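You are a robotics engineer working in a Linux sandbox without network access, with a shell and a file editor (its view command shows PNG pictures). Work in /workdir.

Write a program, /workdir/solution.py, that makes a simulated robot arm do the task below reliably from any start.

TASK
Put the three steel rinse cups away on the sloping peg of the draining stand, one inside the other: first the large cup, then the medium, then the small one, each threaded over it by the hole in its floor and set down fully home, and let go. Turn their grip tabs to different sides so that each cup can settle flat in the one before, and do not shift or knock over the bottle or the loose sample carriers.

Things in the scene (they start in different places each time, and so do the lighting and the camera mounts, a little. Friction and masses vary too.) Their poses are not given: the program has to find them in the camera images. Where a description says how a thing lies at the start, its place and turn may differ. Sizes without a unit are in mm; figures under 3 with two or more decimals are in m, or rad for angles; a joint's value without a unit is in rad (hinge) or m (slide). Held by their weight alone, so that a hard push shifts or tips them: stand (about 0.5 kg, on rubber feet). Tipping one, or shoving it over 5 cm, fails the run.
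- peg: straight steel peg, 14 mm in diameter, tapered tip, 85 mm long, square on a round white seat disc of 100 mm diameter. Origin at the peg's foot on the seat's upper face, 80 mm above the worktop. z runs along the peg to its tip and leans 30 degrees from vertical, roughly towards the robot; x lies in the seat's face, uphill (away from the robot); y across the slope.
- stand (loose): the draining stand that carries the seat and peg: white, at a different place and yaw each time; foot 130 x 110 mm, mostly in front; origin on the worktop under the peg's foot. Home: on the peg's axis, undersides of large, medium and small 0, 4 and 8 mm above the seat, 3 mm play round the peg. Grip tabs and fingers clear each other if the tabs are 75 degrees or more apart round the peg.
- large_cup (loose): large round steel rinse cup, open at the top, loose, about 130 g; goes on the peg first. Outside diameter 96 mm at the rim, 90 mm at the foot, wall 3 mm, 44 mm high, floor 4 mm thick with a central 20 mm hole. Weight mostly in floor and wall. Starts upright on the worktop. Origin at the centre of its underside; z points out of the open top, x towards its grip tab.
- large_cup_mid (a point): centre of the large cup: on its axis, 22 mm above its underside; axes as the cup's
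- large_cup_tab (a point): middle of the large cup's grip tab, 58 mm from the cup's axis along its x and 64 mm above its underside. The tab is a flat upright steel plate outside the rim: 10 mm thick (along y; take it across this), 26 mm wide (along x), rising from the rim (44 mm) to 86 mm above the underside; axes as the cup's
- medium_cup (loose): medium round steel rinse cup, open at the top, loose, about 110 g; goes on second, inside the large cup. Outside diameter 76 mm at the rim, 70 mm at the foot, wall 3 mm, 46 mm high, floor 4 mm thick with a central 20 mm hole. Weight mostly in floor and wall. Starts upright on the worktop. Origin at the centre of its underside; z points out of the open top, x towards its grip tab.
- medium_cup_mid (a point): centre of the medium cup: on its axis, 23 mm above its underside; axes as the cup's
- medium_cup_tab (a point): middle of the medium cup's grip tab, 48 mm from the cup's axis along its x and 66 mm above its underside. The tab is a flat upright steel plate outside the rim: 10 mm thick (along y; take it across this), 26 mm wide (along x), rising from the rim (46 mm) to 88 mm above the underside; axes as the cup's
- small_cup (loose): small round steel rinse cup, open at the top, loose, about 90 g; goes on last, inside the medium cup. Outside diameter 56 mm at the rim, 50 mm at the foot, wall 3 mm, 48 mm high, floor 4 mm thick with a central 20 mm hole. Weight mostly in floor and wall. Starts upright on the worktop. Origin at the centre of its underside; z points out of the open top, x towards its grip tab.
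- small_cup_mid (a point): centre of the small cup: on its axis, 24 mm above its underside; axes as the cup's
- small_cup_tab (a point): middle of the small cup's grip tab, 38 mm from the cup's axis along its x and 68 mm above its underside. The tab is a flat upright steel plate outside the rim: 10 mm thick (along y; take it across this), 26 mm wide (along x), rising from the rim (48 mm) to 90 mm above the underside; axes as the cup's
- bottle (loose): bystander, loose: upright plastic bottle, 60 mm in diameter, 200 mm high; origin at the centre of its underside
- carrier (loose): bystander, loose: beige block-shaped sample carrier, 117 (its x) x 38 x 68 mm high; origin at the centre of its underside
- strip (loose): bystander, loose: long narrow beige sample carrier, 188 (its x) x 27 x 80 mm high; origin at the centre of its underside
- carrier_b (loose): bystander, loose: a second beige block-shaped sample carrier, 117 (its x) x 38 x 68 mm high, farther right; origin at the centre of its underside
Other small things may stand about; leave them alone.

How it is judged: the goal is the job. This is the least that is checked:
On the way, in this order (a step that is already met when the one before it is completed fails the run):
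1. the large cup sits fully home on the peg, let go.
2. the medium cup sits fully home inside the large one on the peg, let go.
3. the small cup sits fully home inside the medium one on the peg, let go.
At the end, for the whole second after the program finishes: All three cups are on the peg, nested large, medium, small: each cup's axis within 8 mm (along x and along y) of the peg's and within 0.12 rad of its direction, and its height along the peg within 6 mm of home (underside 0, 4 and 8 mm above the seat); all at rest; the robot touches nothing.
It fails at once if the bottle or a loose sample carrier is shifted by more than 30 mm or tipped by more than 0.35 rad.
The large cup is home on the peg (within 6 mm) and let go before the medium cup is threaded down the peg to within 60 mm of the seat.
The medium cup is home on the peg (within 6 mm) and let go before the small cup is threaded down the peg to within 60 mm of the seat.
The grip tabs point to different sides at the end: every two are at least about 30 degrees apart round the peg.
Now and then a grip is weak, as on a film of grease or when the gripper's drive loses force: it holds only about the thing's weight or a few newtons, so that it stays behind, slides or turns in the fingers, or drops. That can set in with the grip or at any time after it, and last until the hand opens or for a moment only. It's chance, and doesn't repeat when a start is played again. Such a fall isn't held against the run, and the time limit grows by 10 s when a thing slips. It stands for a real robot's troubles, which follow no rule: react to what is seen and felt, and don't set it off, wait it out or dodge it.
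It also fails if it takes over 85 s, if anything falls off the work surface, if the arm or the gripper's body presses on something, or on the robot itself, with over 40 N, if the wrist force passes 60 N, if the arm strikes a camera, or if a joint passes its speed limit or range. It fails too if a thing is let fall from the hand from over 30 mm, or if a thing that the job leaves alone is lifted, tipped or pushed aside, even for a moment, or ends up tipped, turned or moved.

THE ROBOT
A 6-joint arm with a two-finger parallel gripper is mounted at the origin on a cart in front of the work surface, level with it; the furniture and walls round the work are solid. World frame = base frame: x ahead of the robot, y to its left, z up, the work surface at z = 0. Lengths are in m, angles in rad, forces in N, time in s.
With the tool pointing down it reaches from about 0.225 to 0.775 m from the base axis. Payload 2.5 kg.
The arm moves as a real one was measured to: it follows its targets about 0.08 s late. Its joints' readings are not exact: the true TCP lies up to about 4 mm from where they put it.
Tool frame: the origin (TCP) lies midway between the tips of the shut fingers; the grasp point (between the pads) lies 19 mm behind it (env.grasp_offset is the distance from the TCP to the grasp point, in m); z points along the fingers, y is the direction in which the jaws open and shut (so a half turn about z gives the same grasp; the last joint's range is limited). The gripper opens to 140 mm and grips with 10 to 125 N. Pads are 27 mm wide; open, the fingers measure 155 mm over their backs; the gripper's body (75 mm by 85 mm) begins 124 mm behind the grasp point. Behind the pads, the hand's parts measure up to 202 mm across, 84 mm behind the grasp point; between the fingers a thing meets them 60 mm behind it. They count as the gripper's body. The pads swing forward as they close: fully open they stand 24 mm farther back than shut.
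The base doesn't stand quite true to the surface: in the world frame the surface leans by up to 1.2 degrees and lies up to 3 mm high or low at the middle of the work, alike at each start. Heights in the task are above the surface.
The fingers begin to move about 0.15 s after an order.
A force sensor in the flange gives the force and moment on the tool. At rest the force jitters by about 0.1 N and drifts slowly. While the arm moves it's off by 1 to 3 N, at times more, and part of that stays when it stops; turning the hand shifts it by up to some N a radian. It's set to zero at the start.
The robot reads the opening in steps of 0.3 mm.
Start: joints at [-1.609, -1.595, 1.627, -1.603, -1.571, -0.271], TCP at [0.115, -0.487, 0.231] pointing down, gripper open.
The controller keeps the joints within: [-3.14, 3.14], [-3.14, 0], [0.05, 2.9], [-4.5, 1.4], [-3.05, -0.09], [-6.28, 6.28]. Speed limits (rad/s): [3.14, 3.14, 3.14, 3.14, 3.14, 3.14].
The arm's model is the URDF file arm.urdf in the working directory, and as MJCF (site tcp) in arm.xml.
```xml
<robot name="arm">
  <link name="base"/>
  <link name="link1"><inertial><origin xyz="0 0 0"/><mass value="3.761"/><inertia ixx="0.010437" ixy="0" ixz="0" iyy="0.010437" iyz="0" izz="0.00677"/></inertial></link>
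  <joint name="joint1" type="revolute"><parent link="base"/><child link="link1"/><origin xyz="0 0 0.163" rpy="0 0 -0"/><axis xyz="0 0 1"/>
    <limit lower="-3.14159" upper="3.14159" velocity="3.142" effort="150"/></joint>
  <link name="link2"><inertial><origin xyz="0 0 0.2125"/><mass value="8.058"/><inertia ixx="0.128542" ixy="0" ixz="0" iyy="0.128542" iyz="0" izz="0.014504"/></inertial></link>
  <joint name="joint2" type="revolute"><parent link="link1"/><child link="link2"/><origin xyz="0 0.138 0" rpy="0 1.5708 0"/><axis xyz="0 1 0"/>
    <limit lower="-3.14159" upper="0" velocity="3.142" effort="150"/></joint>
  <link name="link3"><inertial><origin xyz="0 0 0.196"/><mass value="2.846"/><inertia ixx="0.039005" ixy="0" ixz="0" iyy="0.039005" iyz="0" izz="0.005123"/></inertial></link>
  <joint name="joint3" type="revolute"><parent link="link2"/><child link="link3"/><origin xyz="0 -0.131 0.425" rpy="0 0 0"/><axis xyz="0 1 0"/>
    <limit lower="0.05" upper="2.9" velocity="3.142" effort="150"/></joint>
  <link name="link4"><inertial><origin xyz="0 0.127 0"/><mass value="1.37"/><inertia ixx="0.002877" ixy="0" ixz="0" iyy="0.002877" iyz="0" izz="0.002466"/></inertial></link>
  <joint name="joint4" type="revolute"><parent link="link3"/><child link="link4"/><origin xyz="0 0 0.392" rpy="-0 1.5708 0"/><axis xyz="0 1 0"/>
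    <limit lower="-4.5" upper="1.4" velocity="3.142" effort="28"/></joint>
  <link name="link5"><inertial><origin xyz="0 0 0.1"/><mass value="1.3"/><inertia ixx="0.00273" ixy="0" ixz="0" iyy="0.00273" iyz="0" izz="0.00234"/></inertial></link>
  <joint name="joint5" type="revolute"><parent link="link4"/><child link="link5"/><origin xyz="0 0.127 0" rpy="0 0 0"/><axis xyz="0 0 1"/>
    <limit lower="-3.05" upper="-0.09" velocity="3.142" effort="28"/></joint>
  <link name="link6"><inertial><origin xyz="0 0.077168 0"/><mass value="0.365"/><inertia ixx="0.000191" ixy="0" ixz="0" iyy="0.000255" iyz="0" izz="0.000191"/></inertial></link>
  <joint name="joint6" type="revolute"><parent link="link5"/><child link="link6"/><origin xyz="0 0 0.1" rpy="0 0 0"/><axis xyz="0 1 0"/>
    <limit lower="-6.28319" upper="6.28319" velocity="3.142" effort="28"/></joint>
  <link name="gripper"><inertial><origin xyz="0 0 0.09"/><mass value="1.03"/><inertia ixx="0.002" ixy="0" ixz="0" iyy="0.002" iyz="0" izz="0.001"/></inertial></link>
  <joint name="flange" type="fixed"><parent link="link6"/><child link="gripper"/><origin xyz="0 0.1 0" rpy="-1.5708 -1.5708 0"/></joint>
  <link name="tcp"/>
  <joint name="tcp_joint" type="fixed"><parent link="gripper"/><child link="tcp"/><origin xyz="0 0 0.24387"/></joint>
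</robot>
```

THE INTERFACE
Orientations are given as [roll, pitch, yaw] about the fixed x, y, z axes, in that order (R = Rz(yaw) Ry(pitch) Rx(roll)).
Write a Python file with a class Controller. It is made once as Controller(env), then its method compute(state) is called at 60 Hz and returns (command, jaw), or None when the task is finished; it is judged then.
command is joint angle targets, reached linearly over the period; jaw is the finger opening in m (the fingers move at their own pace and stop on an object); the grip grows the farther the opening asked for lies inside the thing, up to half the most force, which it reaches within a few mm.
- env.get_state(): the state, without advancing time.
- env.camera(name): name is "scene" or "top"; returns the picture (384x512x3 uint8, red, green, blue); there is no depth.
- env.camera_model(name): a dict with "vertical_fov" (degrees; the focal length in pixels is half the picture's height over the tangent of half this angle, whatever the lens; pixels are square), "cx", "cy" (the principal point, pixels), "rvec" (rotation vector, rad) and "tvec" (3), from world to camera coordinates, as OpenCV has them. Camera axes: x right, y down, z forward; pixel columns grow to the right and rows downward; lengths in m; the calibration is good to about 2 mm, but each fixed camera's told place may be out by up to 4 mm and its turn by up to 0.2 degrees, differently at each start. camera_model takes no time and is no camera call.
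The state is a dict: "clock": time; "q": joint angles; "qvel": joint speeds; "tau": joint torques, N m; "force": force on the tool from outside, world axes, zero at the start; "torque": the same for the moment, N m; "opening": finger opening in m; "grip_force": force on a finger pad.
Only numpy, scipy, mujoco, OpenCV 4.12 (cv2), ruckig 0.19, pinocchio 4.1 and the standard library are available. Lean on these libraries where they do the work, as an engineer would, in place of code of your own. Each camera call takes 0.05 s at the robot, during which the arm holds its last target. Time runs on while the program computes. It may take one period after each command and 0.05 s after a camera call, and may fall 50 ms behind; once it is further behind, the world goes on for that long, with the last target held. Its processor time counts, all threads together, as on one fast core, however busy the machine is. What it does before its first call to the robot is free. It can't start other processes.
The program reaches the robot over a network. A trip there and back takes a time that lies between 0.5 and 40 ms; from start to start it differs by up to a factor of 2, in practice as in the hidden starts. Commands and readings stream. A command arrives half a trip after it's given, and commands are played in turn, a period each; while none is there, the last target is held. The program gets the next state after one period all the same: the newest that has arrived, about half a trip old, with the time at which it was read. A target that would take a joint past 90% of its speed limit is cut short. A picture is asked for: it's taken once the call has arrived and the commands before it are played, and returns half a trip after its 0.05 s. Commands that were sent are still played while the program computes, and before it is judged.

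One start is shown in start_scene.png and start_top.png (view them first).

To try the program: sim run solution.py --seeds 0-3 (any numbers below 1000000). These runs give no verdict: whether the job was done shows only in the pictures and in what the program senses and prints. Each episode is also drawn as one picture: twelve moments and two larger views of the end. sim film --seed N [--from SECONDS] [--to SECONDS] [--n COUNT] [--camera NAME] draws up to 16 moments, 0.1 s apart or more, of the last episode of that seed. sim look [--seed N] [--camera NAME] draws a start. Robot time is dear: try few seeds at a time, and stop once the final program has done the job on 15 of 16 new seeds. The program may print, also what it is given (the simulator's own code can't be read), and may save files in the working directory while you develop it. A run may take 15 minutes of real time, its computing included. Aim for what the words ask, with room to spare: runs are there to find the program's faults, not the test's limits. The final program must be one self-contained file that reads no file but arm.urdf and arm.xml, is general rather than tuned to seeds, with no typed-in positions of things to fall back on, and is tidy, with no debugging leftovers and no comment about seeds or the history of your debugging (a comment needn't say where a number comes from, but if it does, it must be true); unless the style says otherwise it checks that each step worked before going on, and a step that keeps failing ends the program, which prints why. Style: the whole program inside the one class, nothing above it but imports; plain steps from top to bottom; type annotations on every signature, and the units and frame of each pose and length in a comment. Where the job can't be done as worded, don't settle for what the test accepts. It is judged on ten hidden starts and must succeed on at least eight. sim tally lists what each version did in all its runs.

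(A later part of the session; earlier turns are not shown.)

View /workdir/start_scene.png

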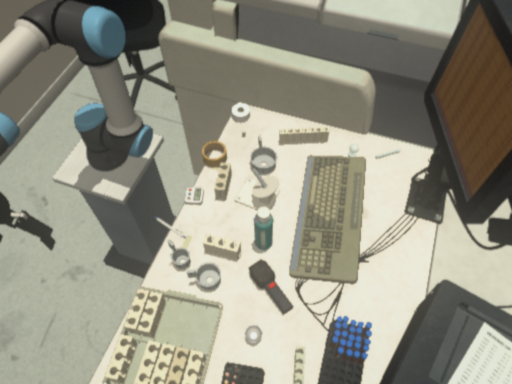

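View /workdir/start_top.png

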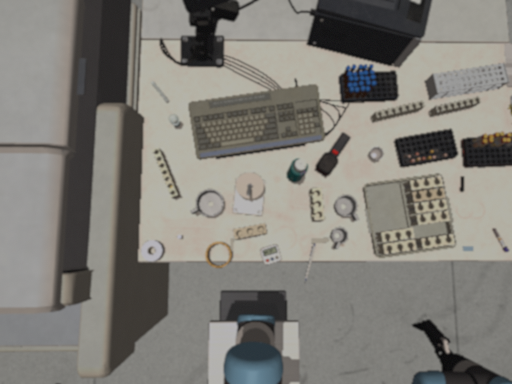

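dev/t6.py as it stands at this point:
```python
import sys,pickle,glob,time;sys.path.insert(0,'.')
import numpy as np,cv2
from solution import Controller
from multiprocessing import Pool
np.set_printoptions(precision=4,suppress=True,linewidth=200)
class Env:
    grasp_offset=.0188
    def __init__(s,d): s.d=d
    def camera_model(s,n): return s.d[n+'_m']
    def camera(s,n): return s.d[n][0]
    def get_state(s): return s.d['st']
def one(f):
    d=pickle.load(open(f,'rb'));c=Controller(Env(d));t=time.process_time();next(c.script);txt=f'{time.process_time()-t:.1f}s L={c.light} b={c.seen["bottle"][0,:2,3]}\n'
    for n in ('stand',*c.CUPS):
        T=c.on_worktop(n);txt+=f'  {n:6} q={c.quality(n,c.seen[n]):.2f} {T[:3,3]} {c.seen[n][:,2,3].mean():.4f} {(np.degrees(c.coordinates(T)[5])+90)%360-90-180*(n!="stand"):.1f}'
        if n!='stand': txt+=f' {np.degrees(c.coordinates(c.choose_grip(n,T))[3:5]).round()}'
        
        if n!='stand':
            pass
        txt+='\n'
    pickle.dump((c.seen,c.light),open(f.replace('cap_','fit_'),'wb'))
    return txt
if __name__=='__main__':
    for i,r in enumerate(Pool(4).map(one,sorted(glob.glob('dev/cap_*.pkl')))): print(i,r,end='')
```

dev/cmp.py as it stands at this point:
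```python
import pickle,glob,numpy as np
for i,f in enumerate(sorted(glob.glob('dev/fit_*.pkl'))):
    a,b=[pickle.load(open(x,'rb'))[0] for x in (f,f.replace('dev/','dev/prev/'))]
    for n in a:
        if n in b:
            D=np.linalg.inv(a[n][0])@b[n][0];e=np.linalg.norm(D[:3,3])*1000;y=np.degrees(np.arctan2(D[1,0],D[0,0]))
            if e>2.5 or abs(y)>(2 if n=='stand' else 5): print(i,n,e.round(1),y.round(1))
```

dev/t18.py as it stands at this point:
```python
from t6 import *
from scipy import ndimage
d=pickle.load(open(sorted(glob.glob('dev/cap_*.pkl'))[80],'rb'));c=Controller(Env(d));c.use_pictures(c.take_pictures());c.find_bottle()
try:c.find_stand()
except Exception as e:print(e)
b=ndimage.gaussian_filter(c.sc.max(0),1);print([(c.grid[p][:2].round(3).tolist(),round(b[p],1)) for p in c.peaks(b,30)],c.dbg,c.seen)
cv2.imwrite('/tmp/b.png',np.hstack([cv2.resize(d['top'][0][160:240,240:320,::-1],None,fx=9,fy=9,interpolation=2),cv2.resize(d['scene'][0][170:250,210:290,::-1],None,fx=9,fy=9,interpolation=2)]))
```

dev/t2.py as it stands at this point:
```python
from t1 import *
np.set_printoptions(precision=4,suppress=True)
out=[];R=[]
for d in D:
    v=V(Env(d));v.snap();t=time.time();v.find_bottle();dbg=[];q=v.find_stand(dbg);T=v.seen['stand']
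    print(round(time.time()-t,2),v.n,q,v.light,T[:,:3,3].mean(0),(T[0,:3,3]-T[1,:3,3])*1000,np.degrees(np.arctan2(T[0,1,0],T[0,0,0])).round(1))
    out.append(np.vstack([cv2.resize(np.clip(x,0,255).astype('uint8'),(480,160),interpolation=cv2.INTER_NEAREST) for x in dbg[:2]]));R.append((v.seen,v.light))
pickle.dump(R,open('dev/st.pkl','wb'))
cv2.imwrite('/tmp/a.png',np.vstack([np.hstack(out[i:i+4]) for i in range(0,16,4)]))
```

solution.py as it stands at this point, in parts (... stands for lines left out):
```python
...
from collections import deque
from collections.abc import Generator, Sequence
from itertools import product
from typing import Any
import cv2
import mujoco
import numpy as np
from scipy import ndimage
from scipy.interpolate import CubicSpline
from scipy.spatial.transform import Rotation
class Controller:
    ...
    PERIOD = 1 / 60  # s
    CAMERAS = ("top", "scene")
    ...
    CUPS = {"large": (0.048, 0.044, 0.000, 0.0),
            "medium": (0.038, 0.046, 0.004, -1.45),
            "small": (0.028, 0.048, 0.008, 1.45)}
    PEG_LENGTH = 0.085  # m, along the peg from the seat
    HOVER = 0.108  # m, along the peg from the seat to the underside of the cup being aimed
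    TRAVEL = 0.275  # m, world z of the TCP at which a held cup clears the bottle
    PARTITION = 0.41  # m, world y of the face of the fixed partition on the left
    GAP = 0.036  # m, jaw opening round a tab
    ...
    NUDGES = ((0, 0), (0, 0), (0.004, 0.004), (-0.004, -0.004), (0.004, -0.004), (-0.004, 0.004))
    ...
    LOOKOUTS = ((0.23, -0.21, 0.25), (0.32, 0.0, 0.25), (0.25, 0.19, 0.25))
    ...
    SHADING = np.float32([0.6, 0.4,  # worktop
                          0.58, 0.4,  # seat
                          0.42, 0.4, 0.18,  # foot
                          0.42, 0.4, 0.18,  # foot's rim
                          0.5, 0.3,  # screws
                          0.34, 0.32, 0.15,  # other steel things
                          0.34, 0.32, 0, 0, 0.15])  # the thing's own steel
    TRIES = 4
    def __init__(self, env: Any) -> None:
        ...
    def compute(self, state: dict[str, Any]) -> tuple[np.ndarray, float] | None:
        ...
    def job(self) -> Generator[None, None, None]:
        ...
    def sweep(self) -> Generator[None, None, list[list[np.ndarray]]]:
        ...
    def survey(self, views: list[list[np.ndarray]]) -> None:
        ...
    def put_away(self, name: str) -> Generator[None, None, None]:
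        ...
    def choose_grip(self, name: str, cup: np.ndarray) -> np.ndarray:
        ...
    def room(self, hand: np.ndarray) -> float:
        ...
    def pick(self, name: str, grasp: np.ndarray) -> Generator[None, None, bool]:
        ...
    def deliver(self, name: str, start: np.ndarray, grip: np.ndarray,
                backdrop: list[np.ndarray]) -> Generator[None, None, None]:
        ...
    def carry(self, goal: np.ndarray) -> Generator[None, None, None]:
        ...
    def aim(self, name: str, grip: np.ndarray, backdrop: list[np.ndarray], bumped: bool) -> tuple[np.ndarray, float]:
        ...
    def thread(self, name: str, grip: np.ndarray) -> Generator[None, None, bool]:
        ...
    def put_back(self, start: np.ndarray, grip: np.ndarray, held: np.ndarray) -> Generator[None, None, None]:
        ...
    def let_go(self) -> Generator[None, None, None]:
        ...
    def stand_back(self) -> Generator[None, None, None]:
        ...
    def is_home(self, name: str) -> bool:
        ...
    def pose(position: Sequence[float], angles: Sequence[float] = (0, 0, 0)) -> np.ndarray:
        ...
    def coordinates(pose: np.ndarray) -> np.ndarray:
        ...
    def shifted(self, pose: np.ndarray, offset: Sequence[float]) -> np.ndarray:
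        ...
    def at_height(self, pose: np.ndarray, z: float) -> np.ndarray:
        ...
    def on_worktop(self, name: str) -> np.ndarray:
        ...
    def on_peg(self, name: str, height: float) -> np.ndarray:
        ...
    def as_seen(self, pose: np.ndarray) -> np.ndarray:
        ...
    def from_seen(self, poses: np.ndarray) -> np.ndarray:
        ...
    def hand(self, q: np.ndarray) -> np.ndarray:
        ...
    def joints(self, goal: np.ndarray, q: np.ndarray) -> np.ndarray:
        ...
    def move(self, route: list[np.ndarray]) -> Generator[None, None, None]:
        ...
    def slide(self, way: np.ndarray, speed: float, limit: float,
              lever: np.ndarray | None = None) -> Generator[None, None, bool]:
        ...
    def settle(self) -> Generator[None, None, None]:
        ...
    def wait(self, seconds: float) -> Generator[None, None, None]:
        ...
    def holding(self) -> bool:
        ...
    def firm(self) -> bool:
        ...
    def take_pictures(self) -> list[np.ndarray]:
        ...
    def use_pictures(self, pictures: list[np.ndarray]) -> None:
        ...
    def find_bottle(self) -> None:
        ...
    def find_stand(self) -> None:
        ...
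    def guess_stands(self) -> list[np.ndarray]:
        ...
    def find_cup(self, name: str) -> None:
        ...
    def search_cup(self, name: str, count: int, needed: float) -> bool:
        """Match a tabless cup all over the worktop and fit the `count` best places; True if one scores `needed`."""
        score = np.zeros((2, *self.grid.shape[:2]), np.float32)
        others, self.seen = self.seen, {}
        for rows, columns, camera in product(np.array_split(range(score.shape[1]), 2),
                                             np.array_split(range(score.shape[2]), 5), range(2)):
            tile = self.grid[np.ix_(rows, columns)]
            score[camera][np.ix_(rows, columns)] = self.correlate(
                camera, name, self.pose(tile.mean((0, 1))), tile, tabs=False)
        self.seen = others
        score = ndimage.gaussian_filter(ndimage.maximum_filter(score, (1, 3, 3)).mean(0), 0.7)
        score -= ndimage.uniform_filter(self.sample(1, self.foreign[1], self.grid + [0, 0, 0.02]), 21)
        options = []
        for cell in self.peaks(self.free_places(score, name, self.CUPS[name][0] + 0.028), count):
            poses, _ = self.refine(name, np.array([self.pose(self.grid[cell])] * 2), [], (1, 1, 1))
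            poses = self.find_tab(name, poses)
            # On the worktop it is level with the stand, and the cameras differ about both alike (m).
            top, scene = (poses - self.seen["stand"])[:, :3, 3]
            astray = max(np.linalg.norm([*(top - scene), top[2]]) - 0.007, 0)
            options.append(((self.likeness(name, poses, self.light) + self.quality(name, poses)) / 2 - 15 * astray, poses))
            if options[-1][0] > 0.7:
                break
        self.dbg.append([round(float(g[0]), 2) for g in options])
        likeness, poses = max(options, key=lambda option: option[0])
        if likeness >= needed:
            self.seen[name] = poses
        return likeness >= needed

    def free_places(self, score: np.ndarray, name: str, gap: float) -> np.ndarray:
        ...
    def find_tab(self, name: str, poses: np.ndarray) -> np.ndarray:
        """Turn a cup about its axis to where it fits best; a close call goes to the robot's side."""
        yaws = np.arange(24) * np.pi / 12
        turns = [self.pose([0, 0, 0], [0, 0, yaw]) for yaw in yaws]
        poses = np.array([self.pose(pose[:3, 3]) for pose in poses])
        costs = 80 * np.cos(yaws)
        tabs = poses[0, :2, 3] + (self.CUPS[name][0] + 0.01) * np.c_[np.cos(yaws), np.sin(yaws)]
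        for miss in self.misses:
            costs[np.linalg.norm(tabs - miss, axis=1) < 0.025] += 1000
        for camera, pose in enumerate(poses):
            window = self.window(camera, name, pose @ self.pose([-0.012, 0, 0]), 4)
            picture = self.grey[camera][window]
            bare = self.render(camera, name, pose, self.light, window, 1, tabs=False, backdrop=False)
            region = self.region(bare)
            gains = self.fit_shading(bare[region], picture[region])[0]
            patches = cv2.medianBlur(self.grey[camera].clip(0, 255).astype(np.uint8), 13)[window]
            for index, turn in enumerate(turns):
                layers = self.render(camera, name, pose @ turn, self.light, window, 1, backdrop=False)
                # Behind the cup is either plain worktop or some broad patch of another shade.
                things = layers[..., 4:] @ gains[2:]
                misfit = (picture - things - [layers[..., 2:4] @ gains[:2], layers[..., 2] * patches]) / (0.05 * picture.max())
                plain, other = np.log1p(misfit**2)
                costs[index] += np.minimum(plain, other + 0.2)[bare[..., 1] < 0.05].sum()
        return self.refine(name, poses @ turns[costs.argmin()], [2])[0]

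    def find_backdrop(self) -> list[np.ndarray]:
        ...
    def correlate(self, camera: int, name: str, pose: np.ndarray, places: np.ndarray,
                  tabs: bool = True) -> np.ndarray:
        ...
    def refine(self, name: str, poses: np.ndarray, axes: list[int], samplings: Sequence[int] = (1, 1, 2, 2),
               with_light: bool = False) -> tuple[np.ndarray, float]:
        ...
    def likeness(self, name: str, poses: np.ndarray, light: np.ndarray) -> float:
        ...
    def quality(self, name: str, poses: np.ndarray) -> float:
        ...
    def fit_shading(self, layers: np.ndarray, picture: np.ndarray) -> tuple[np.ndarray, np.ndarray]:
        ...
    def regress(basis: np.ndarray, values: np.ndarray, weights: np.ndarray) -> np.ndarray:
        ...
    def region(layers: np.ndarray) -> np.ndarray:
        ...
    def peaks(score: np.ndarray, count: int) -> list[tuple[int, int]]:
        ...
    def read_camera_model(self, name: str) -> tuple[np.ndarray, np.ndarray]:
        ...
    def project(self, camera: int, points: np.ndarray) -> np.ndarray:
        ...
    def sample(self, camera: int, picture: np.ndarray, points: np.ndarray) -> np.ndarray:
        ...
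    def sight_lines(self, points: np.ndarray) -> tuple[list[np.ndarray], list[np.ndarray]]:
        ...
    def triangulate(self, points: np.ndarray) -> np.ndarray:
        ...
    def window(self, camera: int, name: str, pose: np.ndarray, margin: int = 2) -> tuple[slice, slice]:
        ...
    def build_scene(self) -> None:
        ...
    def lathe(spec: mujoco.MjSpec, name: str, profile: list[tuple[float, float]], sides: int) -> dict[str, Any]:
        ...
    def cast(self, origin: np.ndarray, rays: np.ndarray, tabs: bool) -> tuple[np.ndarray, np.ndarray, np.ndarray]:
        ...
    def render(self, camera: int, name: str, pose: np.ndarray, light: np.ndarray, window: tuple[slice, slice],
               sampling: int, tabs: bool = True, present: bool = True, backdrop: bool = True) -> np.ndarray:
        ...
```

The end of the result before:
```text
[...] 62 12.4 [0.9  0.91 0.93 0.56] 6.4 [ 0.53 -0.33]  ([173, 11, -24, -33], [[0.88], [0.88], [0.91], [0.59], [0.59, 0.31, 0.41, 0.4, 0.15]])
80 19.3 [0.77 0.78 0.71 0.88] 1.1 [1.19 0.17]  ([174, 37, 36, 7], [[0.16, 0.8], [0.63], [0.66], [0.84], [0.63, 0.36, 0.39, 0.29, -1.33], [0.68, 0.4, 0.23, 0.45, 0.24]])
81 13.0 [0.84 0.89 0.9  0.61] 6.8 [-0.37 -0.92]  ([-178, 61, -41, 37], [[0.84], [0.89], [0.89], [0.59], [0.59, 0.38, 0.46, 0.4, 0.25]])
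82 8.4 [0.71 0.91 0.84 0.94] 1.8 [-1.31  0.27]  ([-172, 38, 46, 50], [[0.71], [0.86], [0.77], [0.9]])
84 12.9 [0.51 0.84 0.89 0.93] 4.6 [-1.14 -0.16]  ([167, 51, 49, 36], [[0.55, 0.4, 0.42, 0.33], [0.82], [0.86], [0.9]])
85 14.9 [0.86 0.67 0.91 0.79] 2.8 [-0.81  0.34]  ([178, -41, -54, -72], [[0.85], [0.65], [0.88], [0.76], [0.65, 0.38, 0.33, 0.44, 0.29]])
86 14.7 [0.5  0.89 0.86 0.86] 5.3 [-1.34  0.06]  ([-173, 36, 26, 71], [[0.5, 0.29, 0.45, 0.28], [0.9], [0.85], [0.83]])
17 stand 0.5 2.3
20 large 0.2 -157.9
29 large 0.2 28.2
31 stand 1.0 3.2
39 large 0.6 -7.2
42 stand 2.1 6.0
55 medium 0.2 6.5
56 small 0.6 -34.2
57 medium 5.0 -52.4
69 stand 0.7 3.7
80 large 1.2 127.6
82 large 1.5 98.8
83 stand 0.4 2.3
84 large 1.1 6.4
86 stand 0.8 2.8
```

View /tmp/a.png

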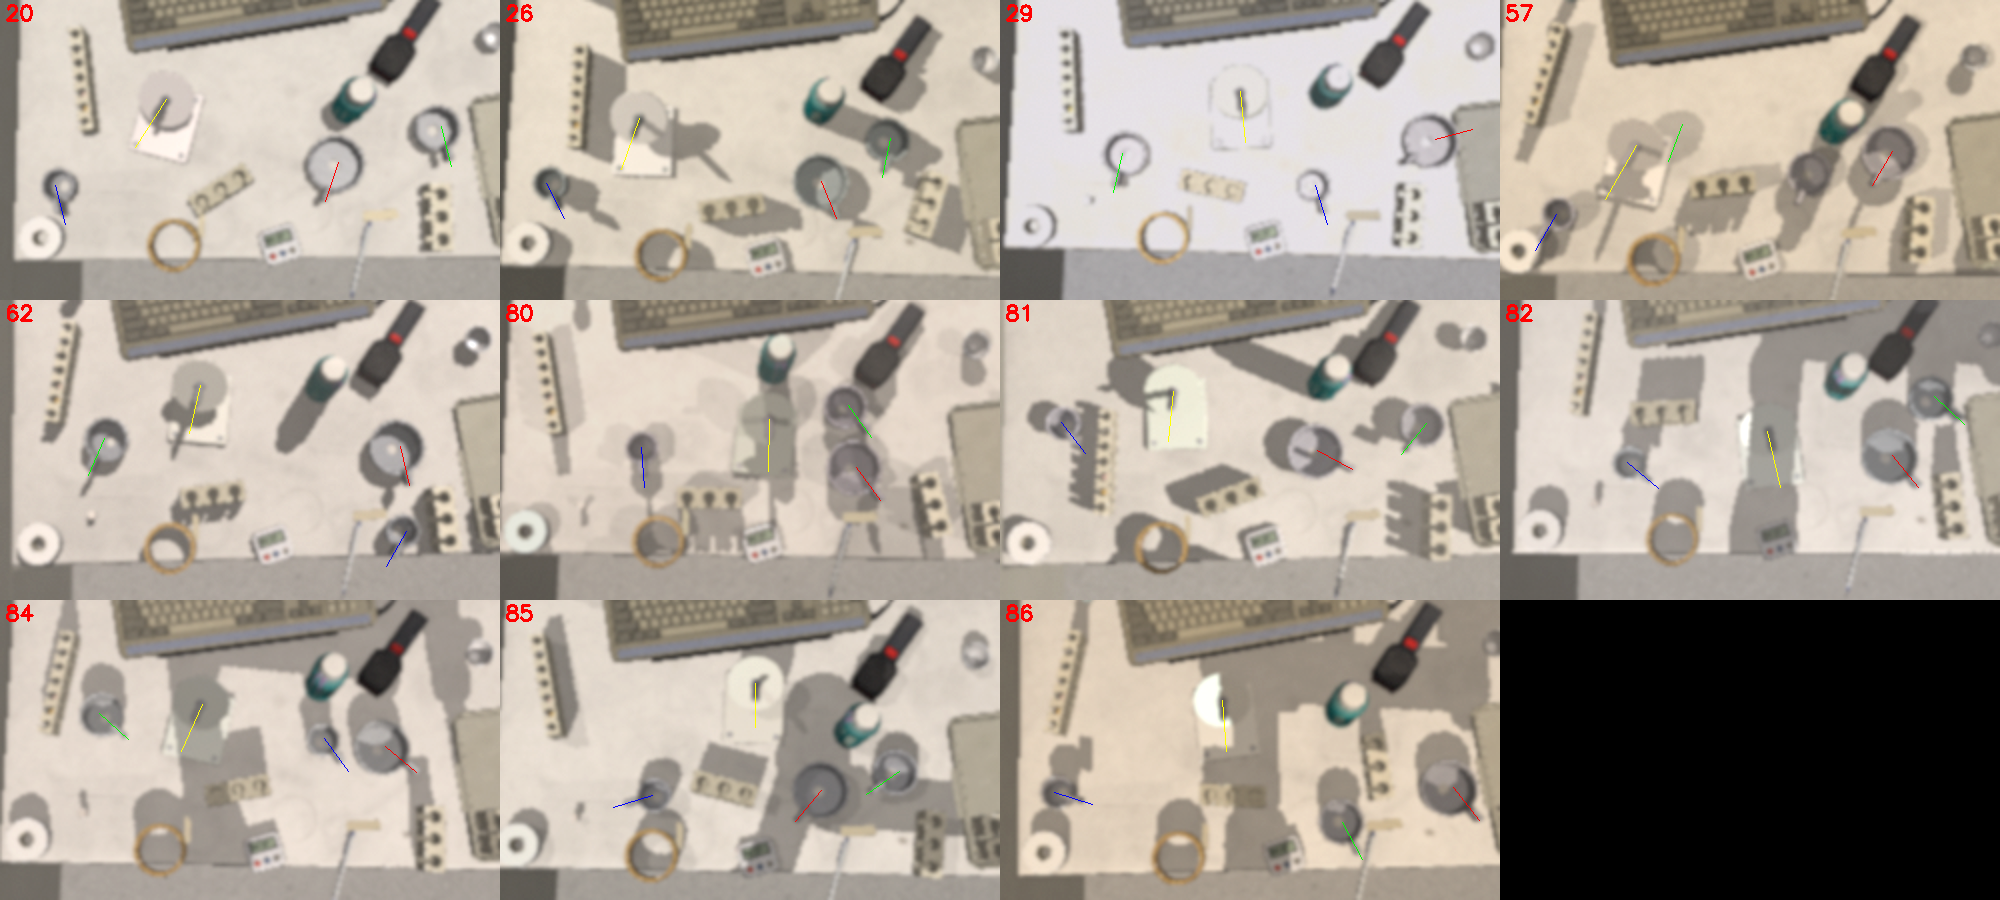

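```bash
cd /workdir; sed -i 's/        costs = 80 \* np.cos(yaws)/        costs = 250.0 * (np.cos(yaws) > -0.2)/' solution.py; cat > dev/t22.py <<'E'
from t6 import *
F=sorted(glob.glob('dev/cap_*.pkl'))
src=open('solution.py').read().replace("            if options[-1][0] > 0.7:","            print(poses[0,:3,3],score[cell],self.likeness(name,poses,self.light),self.quality(name,poses),astray)\n            if options[-1][0] > 0.9:");ns={};exec(src,ns);o=[]
for i,n,dr in ((57,'medium','fit_'),(56,'small','fit_'),(42,'stand','fit_'),(42,'stand','prev/fit_')):
    f=F[i];d=pickle.load(open(f,'rb'));c=ns['Controller'](Env(d));c.use_pictures(c.take_pictures())
    c.seen,c.light=pickle.load(open(f.replace('cap_',dr),'rb'));c.dbg=[];row=[]
    if i==57:
        del c.seen[n];c.search_cup(n,8,0);c.seen[n]=c.find_tab(n,c.refine(n,np.array([c.pose([.53,-.14,0])]*2),[],(1,)*6)[0]);print(c.seen[n][0,:3,3],c.quality(n,c.seen[n]))
    print(c.likeness(n,c.seen[n],c.light))
    for k in (0,1):
        T=c.seen[n][k];w=c.window(k,n,T,4);A=c.render(k,n,T,c.light,w,3);m=c.region(A);gn=c.fit_shading(A[m],c.grey[k][w][m])[0];M=A[...,2:]@gn
        row+=[cv2.resize(x,(300,300),interpolation=0) for x in (c.grey[k][w],M,128+3*(c.grey[k][w]-M))]
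    o.append(np.hstack(row))
cv2.imwrite('/tmp/a.png',np.vstack(o).clip(0,255).astype('uint8'))
E
python dev/t22.py
```

View /tmp/a.png

```text
[ 0.6032 -0.4398 -0.0093] 0.5583104 0.3926348036989738 0.49589099475193 0.00419164576188595
[ 0.5367 -0.1536  0.0033] 0.55198324 0.7428881595669434 0.5807203895088913 0
[ 0.6189  0.0733 -0.0028] 0.54494655 0.5740859999000092 0.6941382177189916 0
[ 0.5099 -0.0173  0.0048] 0.5069666 0.4574821190739921 0.48781260443890206 0
[0.4996 0.0228 0.0037] 0.5059803 0.29209505738303376 0.30142783009812224 0
[0.3252 0.3282 0.011 ] 0.4560606 0.532887320726115 0.26018427712230896 0.00939101161816094
[ 0.3099  0.2414 -0.0369] 0.4119558 0.32693454808856887 0.5347323683695083 0.03253851672519867
[ 0.4984 -0.1353 -0.0286] 0.38908955 0.4474877669990841 0.3536664231526352 0.023156378307664396
[ 0.5361 -0.153   0.0033] 0.5882315387849644
0.7504014352666988
0.8844157283744658
0.8319627728744744
0.8268862390837017
```

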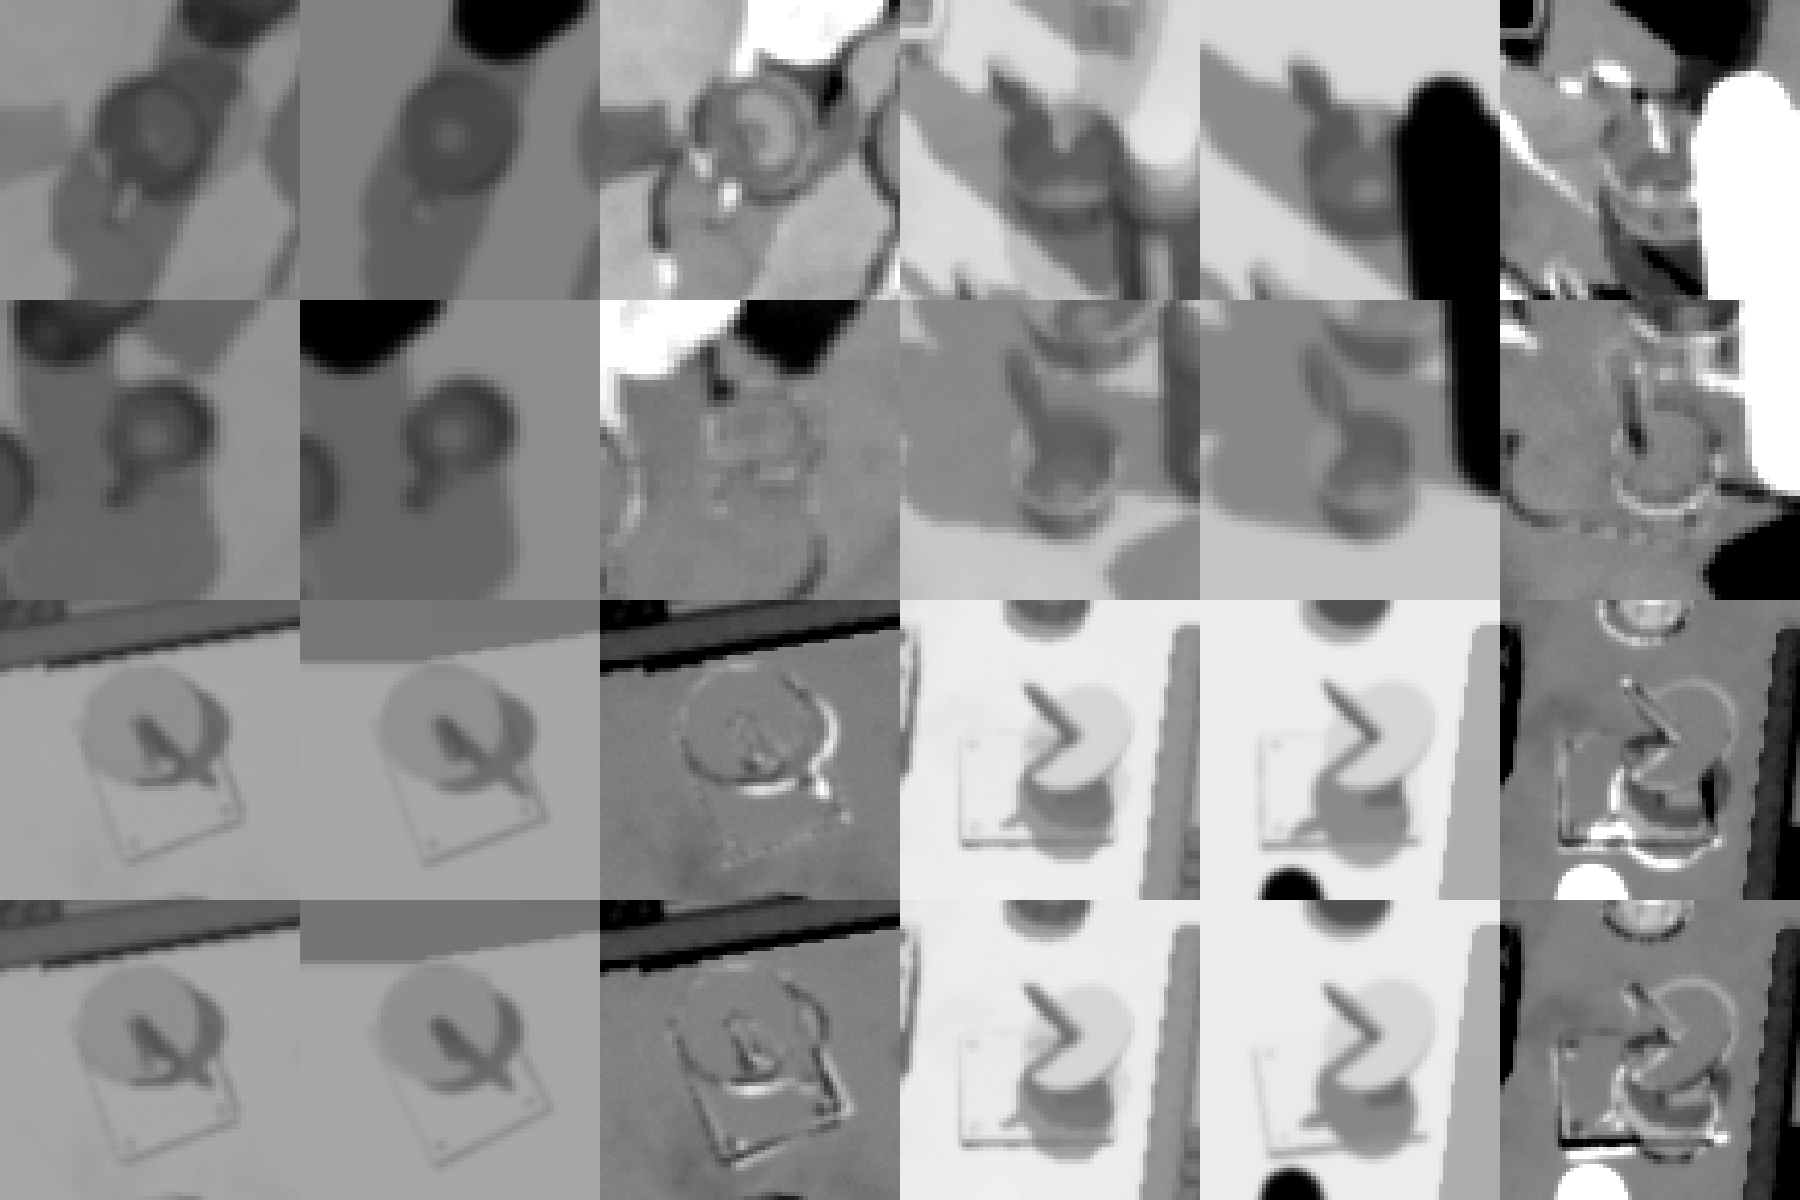

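```bash
cd /workdir; sed -i 's|options.append(((self.likeness(name, poses, self.light) + self.quality(name, poses)) / 2 - 15 \* astray, poses))|options.append(((2 * self.likeness(name, poses, self.light) + self.quality(name, poses)) / 3 - 15 * astray, poses))|' solution.py; cp dev/fit_* dev/prev; export OMP_NUM_THREADS=1; python dev/t14.py; python dev/cmp.py; cat > dev/t23.py <<'E'
from t6 import *
F=sorted(glob.glob('dev/cap_*.pkl'))
def one(i):
    f=F[i];d=pickle.load(open(f,'rb'));c=Controller(Env(d));c.use_pictures(list(np.max(d['views'],0).astype('f4')) if 'views' in d else c.take_pictures())
    c.seen,c.light=pickle.load(open(f.replace('cap_','fit_'),'rb'));a=c.seen['stand'];L=c.light
    b,_=c.refine('stand',a,[2],(3,)*6,with_light=True);D=np.linalg.inv(a@c.peg)@b@c.peg
    dz=a[:,2,3].mean()-np.mean([c.seen[n][:,2,3] for n in c.CUPS])
    return [i,*((D.mean(0)@[0,0,.085,1])[:2]*1000),*D.mean(0)[:2,3]*1000,np.degrees(c.coordinates(np.linalg.inv(a[0])@b[0])[5]),np.linalg.norm(L-c.light),dz*1000,(b-a)[:,2,3].mean()*1000]
R=np.array(Pool(4).map(one,[i for i in range(len(F)) if i not in (23,27,48,67,70)]));np.set_printoptions(precision=2)
print(R.mean(0),R.std(0),sep='\n');print(R[(np.abs(R[:,1:5]).max(1)>1.2)|(abs(R[:,7])>3)])
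E
python dev/t23.py
```

```text
time 6.953657985365853 17.223768181999986 n 82 errors 0
20 6.1 [0.88 0.83 0.89 0.88] 4.9 [ 0.1  -0.14]  ([166, -19, 12, 15], [[0.88], [0.82], [0.87], [0.86]])
26 8.7 [0.69 0.9  0.89 0.92] 2.8 [0.36 1.08]  ([180, 22, -12, 29], [[0.7], [0.87], [0.84], [0.9]])
29 8.1 [0.81 0.77 0.85 0.84] 1.4 [0.02 0.09]  ([-175, -53, -12, 18], [[0.82], [0.76], [0.85], [0.82]])
57 12.3 [0.66 0.82 0.63 0.77] 3.1 [ 1.13 -0.47]  ([167, -31, -71, -29], [[0.74], [0.81], [0.5], [0.75], [0.5, 0.59, 0.66, 0.36, 0.48], [0.75]])
62 8.7 [0.9  0.91 0.93 0.56] 6.4 [ 0.53 -0.33]  ([173, 11, -24, -33], [[0.88], [0.89], [0.91], [0.58], [0.58, 0.29, 0.39, 0.38, 0.25]])
80 17.2 [0.77 0.78 0.71 0.88] 1.1 [1.19 0.17]  ([174, 37, 36, 7], [[0.16, 0.8], [0.64], [0.67], [0.85], [0.64, 0.35, 0.39, 0.36, -0.89], [0.69, 0.4, 0.37, 0.45, 0.37]])
81 12.1 [0.83 0.89 0.89 0.62] 6.9 [-0.34 -0.87]  ([-178, 61, -41, 38], [[0.84], [0.89], [0.89], [0.61], [0.61, 0.41, 0.47, 0.39, 0.26]])
82 9.0 [0.71 0.91 0.84 0.93] 1.0 [-1.31  0.27]  ([-172, 38, 46, 53], [[0.71], [0.87], [0.77], [0.91]])
84 13.0 [0.51 0.84 0.89 0.93] 4.6 [-1.14 -0.16]  ([167, 51, 49, 36], [[0.55, 0.4, 0.42, 0.33], [0.83], [0.86], [0.9]])
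85 13.5 [0.86 0.67 0.91 0.79] 2.8 [-0.81  0.34]  ([178, -41, -54, -72], [[0.85], [0.66], [0.88], [0.77], [0.66, 0.36, 0.3, 0.43, 0.29]])
86 14.9 [0.5  0.89 0.86 0.86] 5.3 [-1.34  0.06]  ([-173, 36, 26, 71], [[0.5, 0.29, 0.45, 0.28], [0.9], [0.86], [0.84]])
29 large 0.2 160.8
57 medium 5.6 51.8
[42.76 -0.04  0.25 -0.04 -0.21 -0.62  0.03 -0.63 -0.05]
[25.39  0.34  0.35  0.34  0.35  0.53  0.04  1.35  0.51]
[[16.    1.54 -0.7   1.54 -0.53  0.23  0.04 -2.02  1.61]
 [17.   -0.54  1.56 -0.58 -0.23 -2.41  0.02  0.26 -0.91]
 [39.   -0.91  1.4  -0.91  1.81  0.56  0.09 -2.76 -1.25]
 [69.   -0.45  1.25 -0.49 -0.84 -2.82  0.03  2.14 -0.9 ]
 [84.    0.14  0.25  0.14  0.15 -0.14  0.21 -3.31  0.33]
 [86.   -0.39  0.63 -0.39  0.17 -0.62  0.15 -4.52 -0.53]]
```

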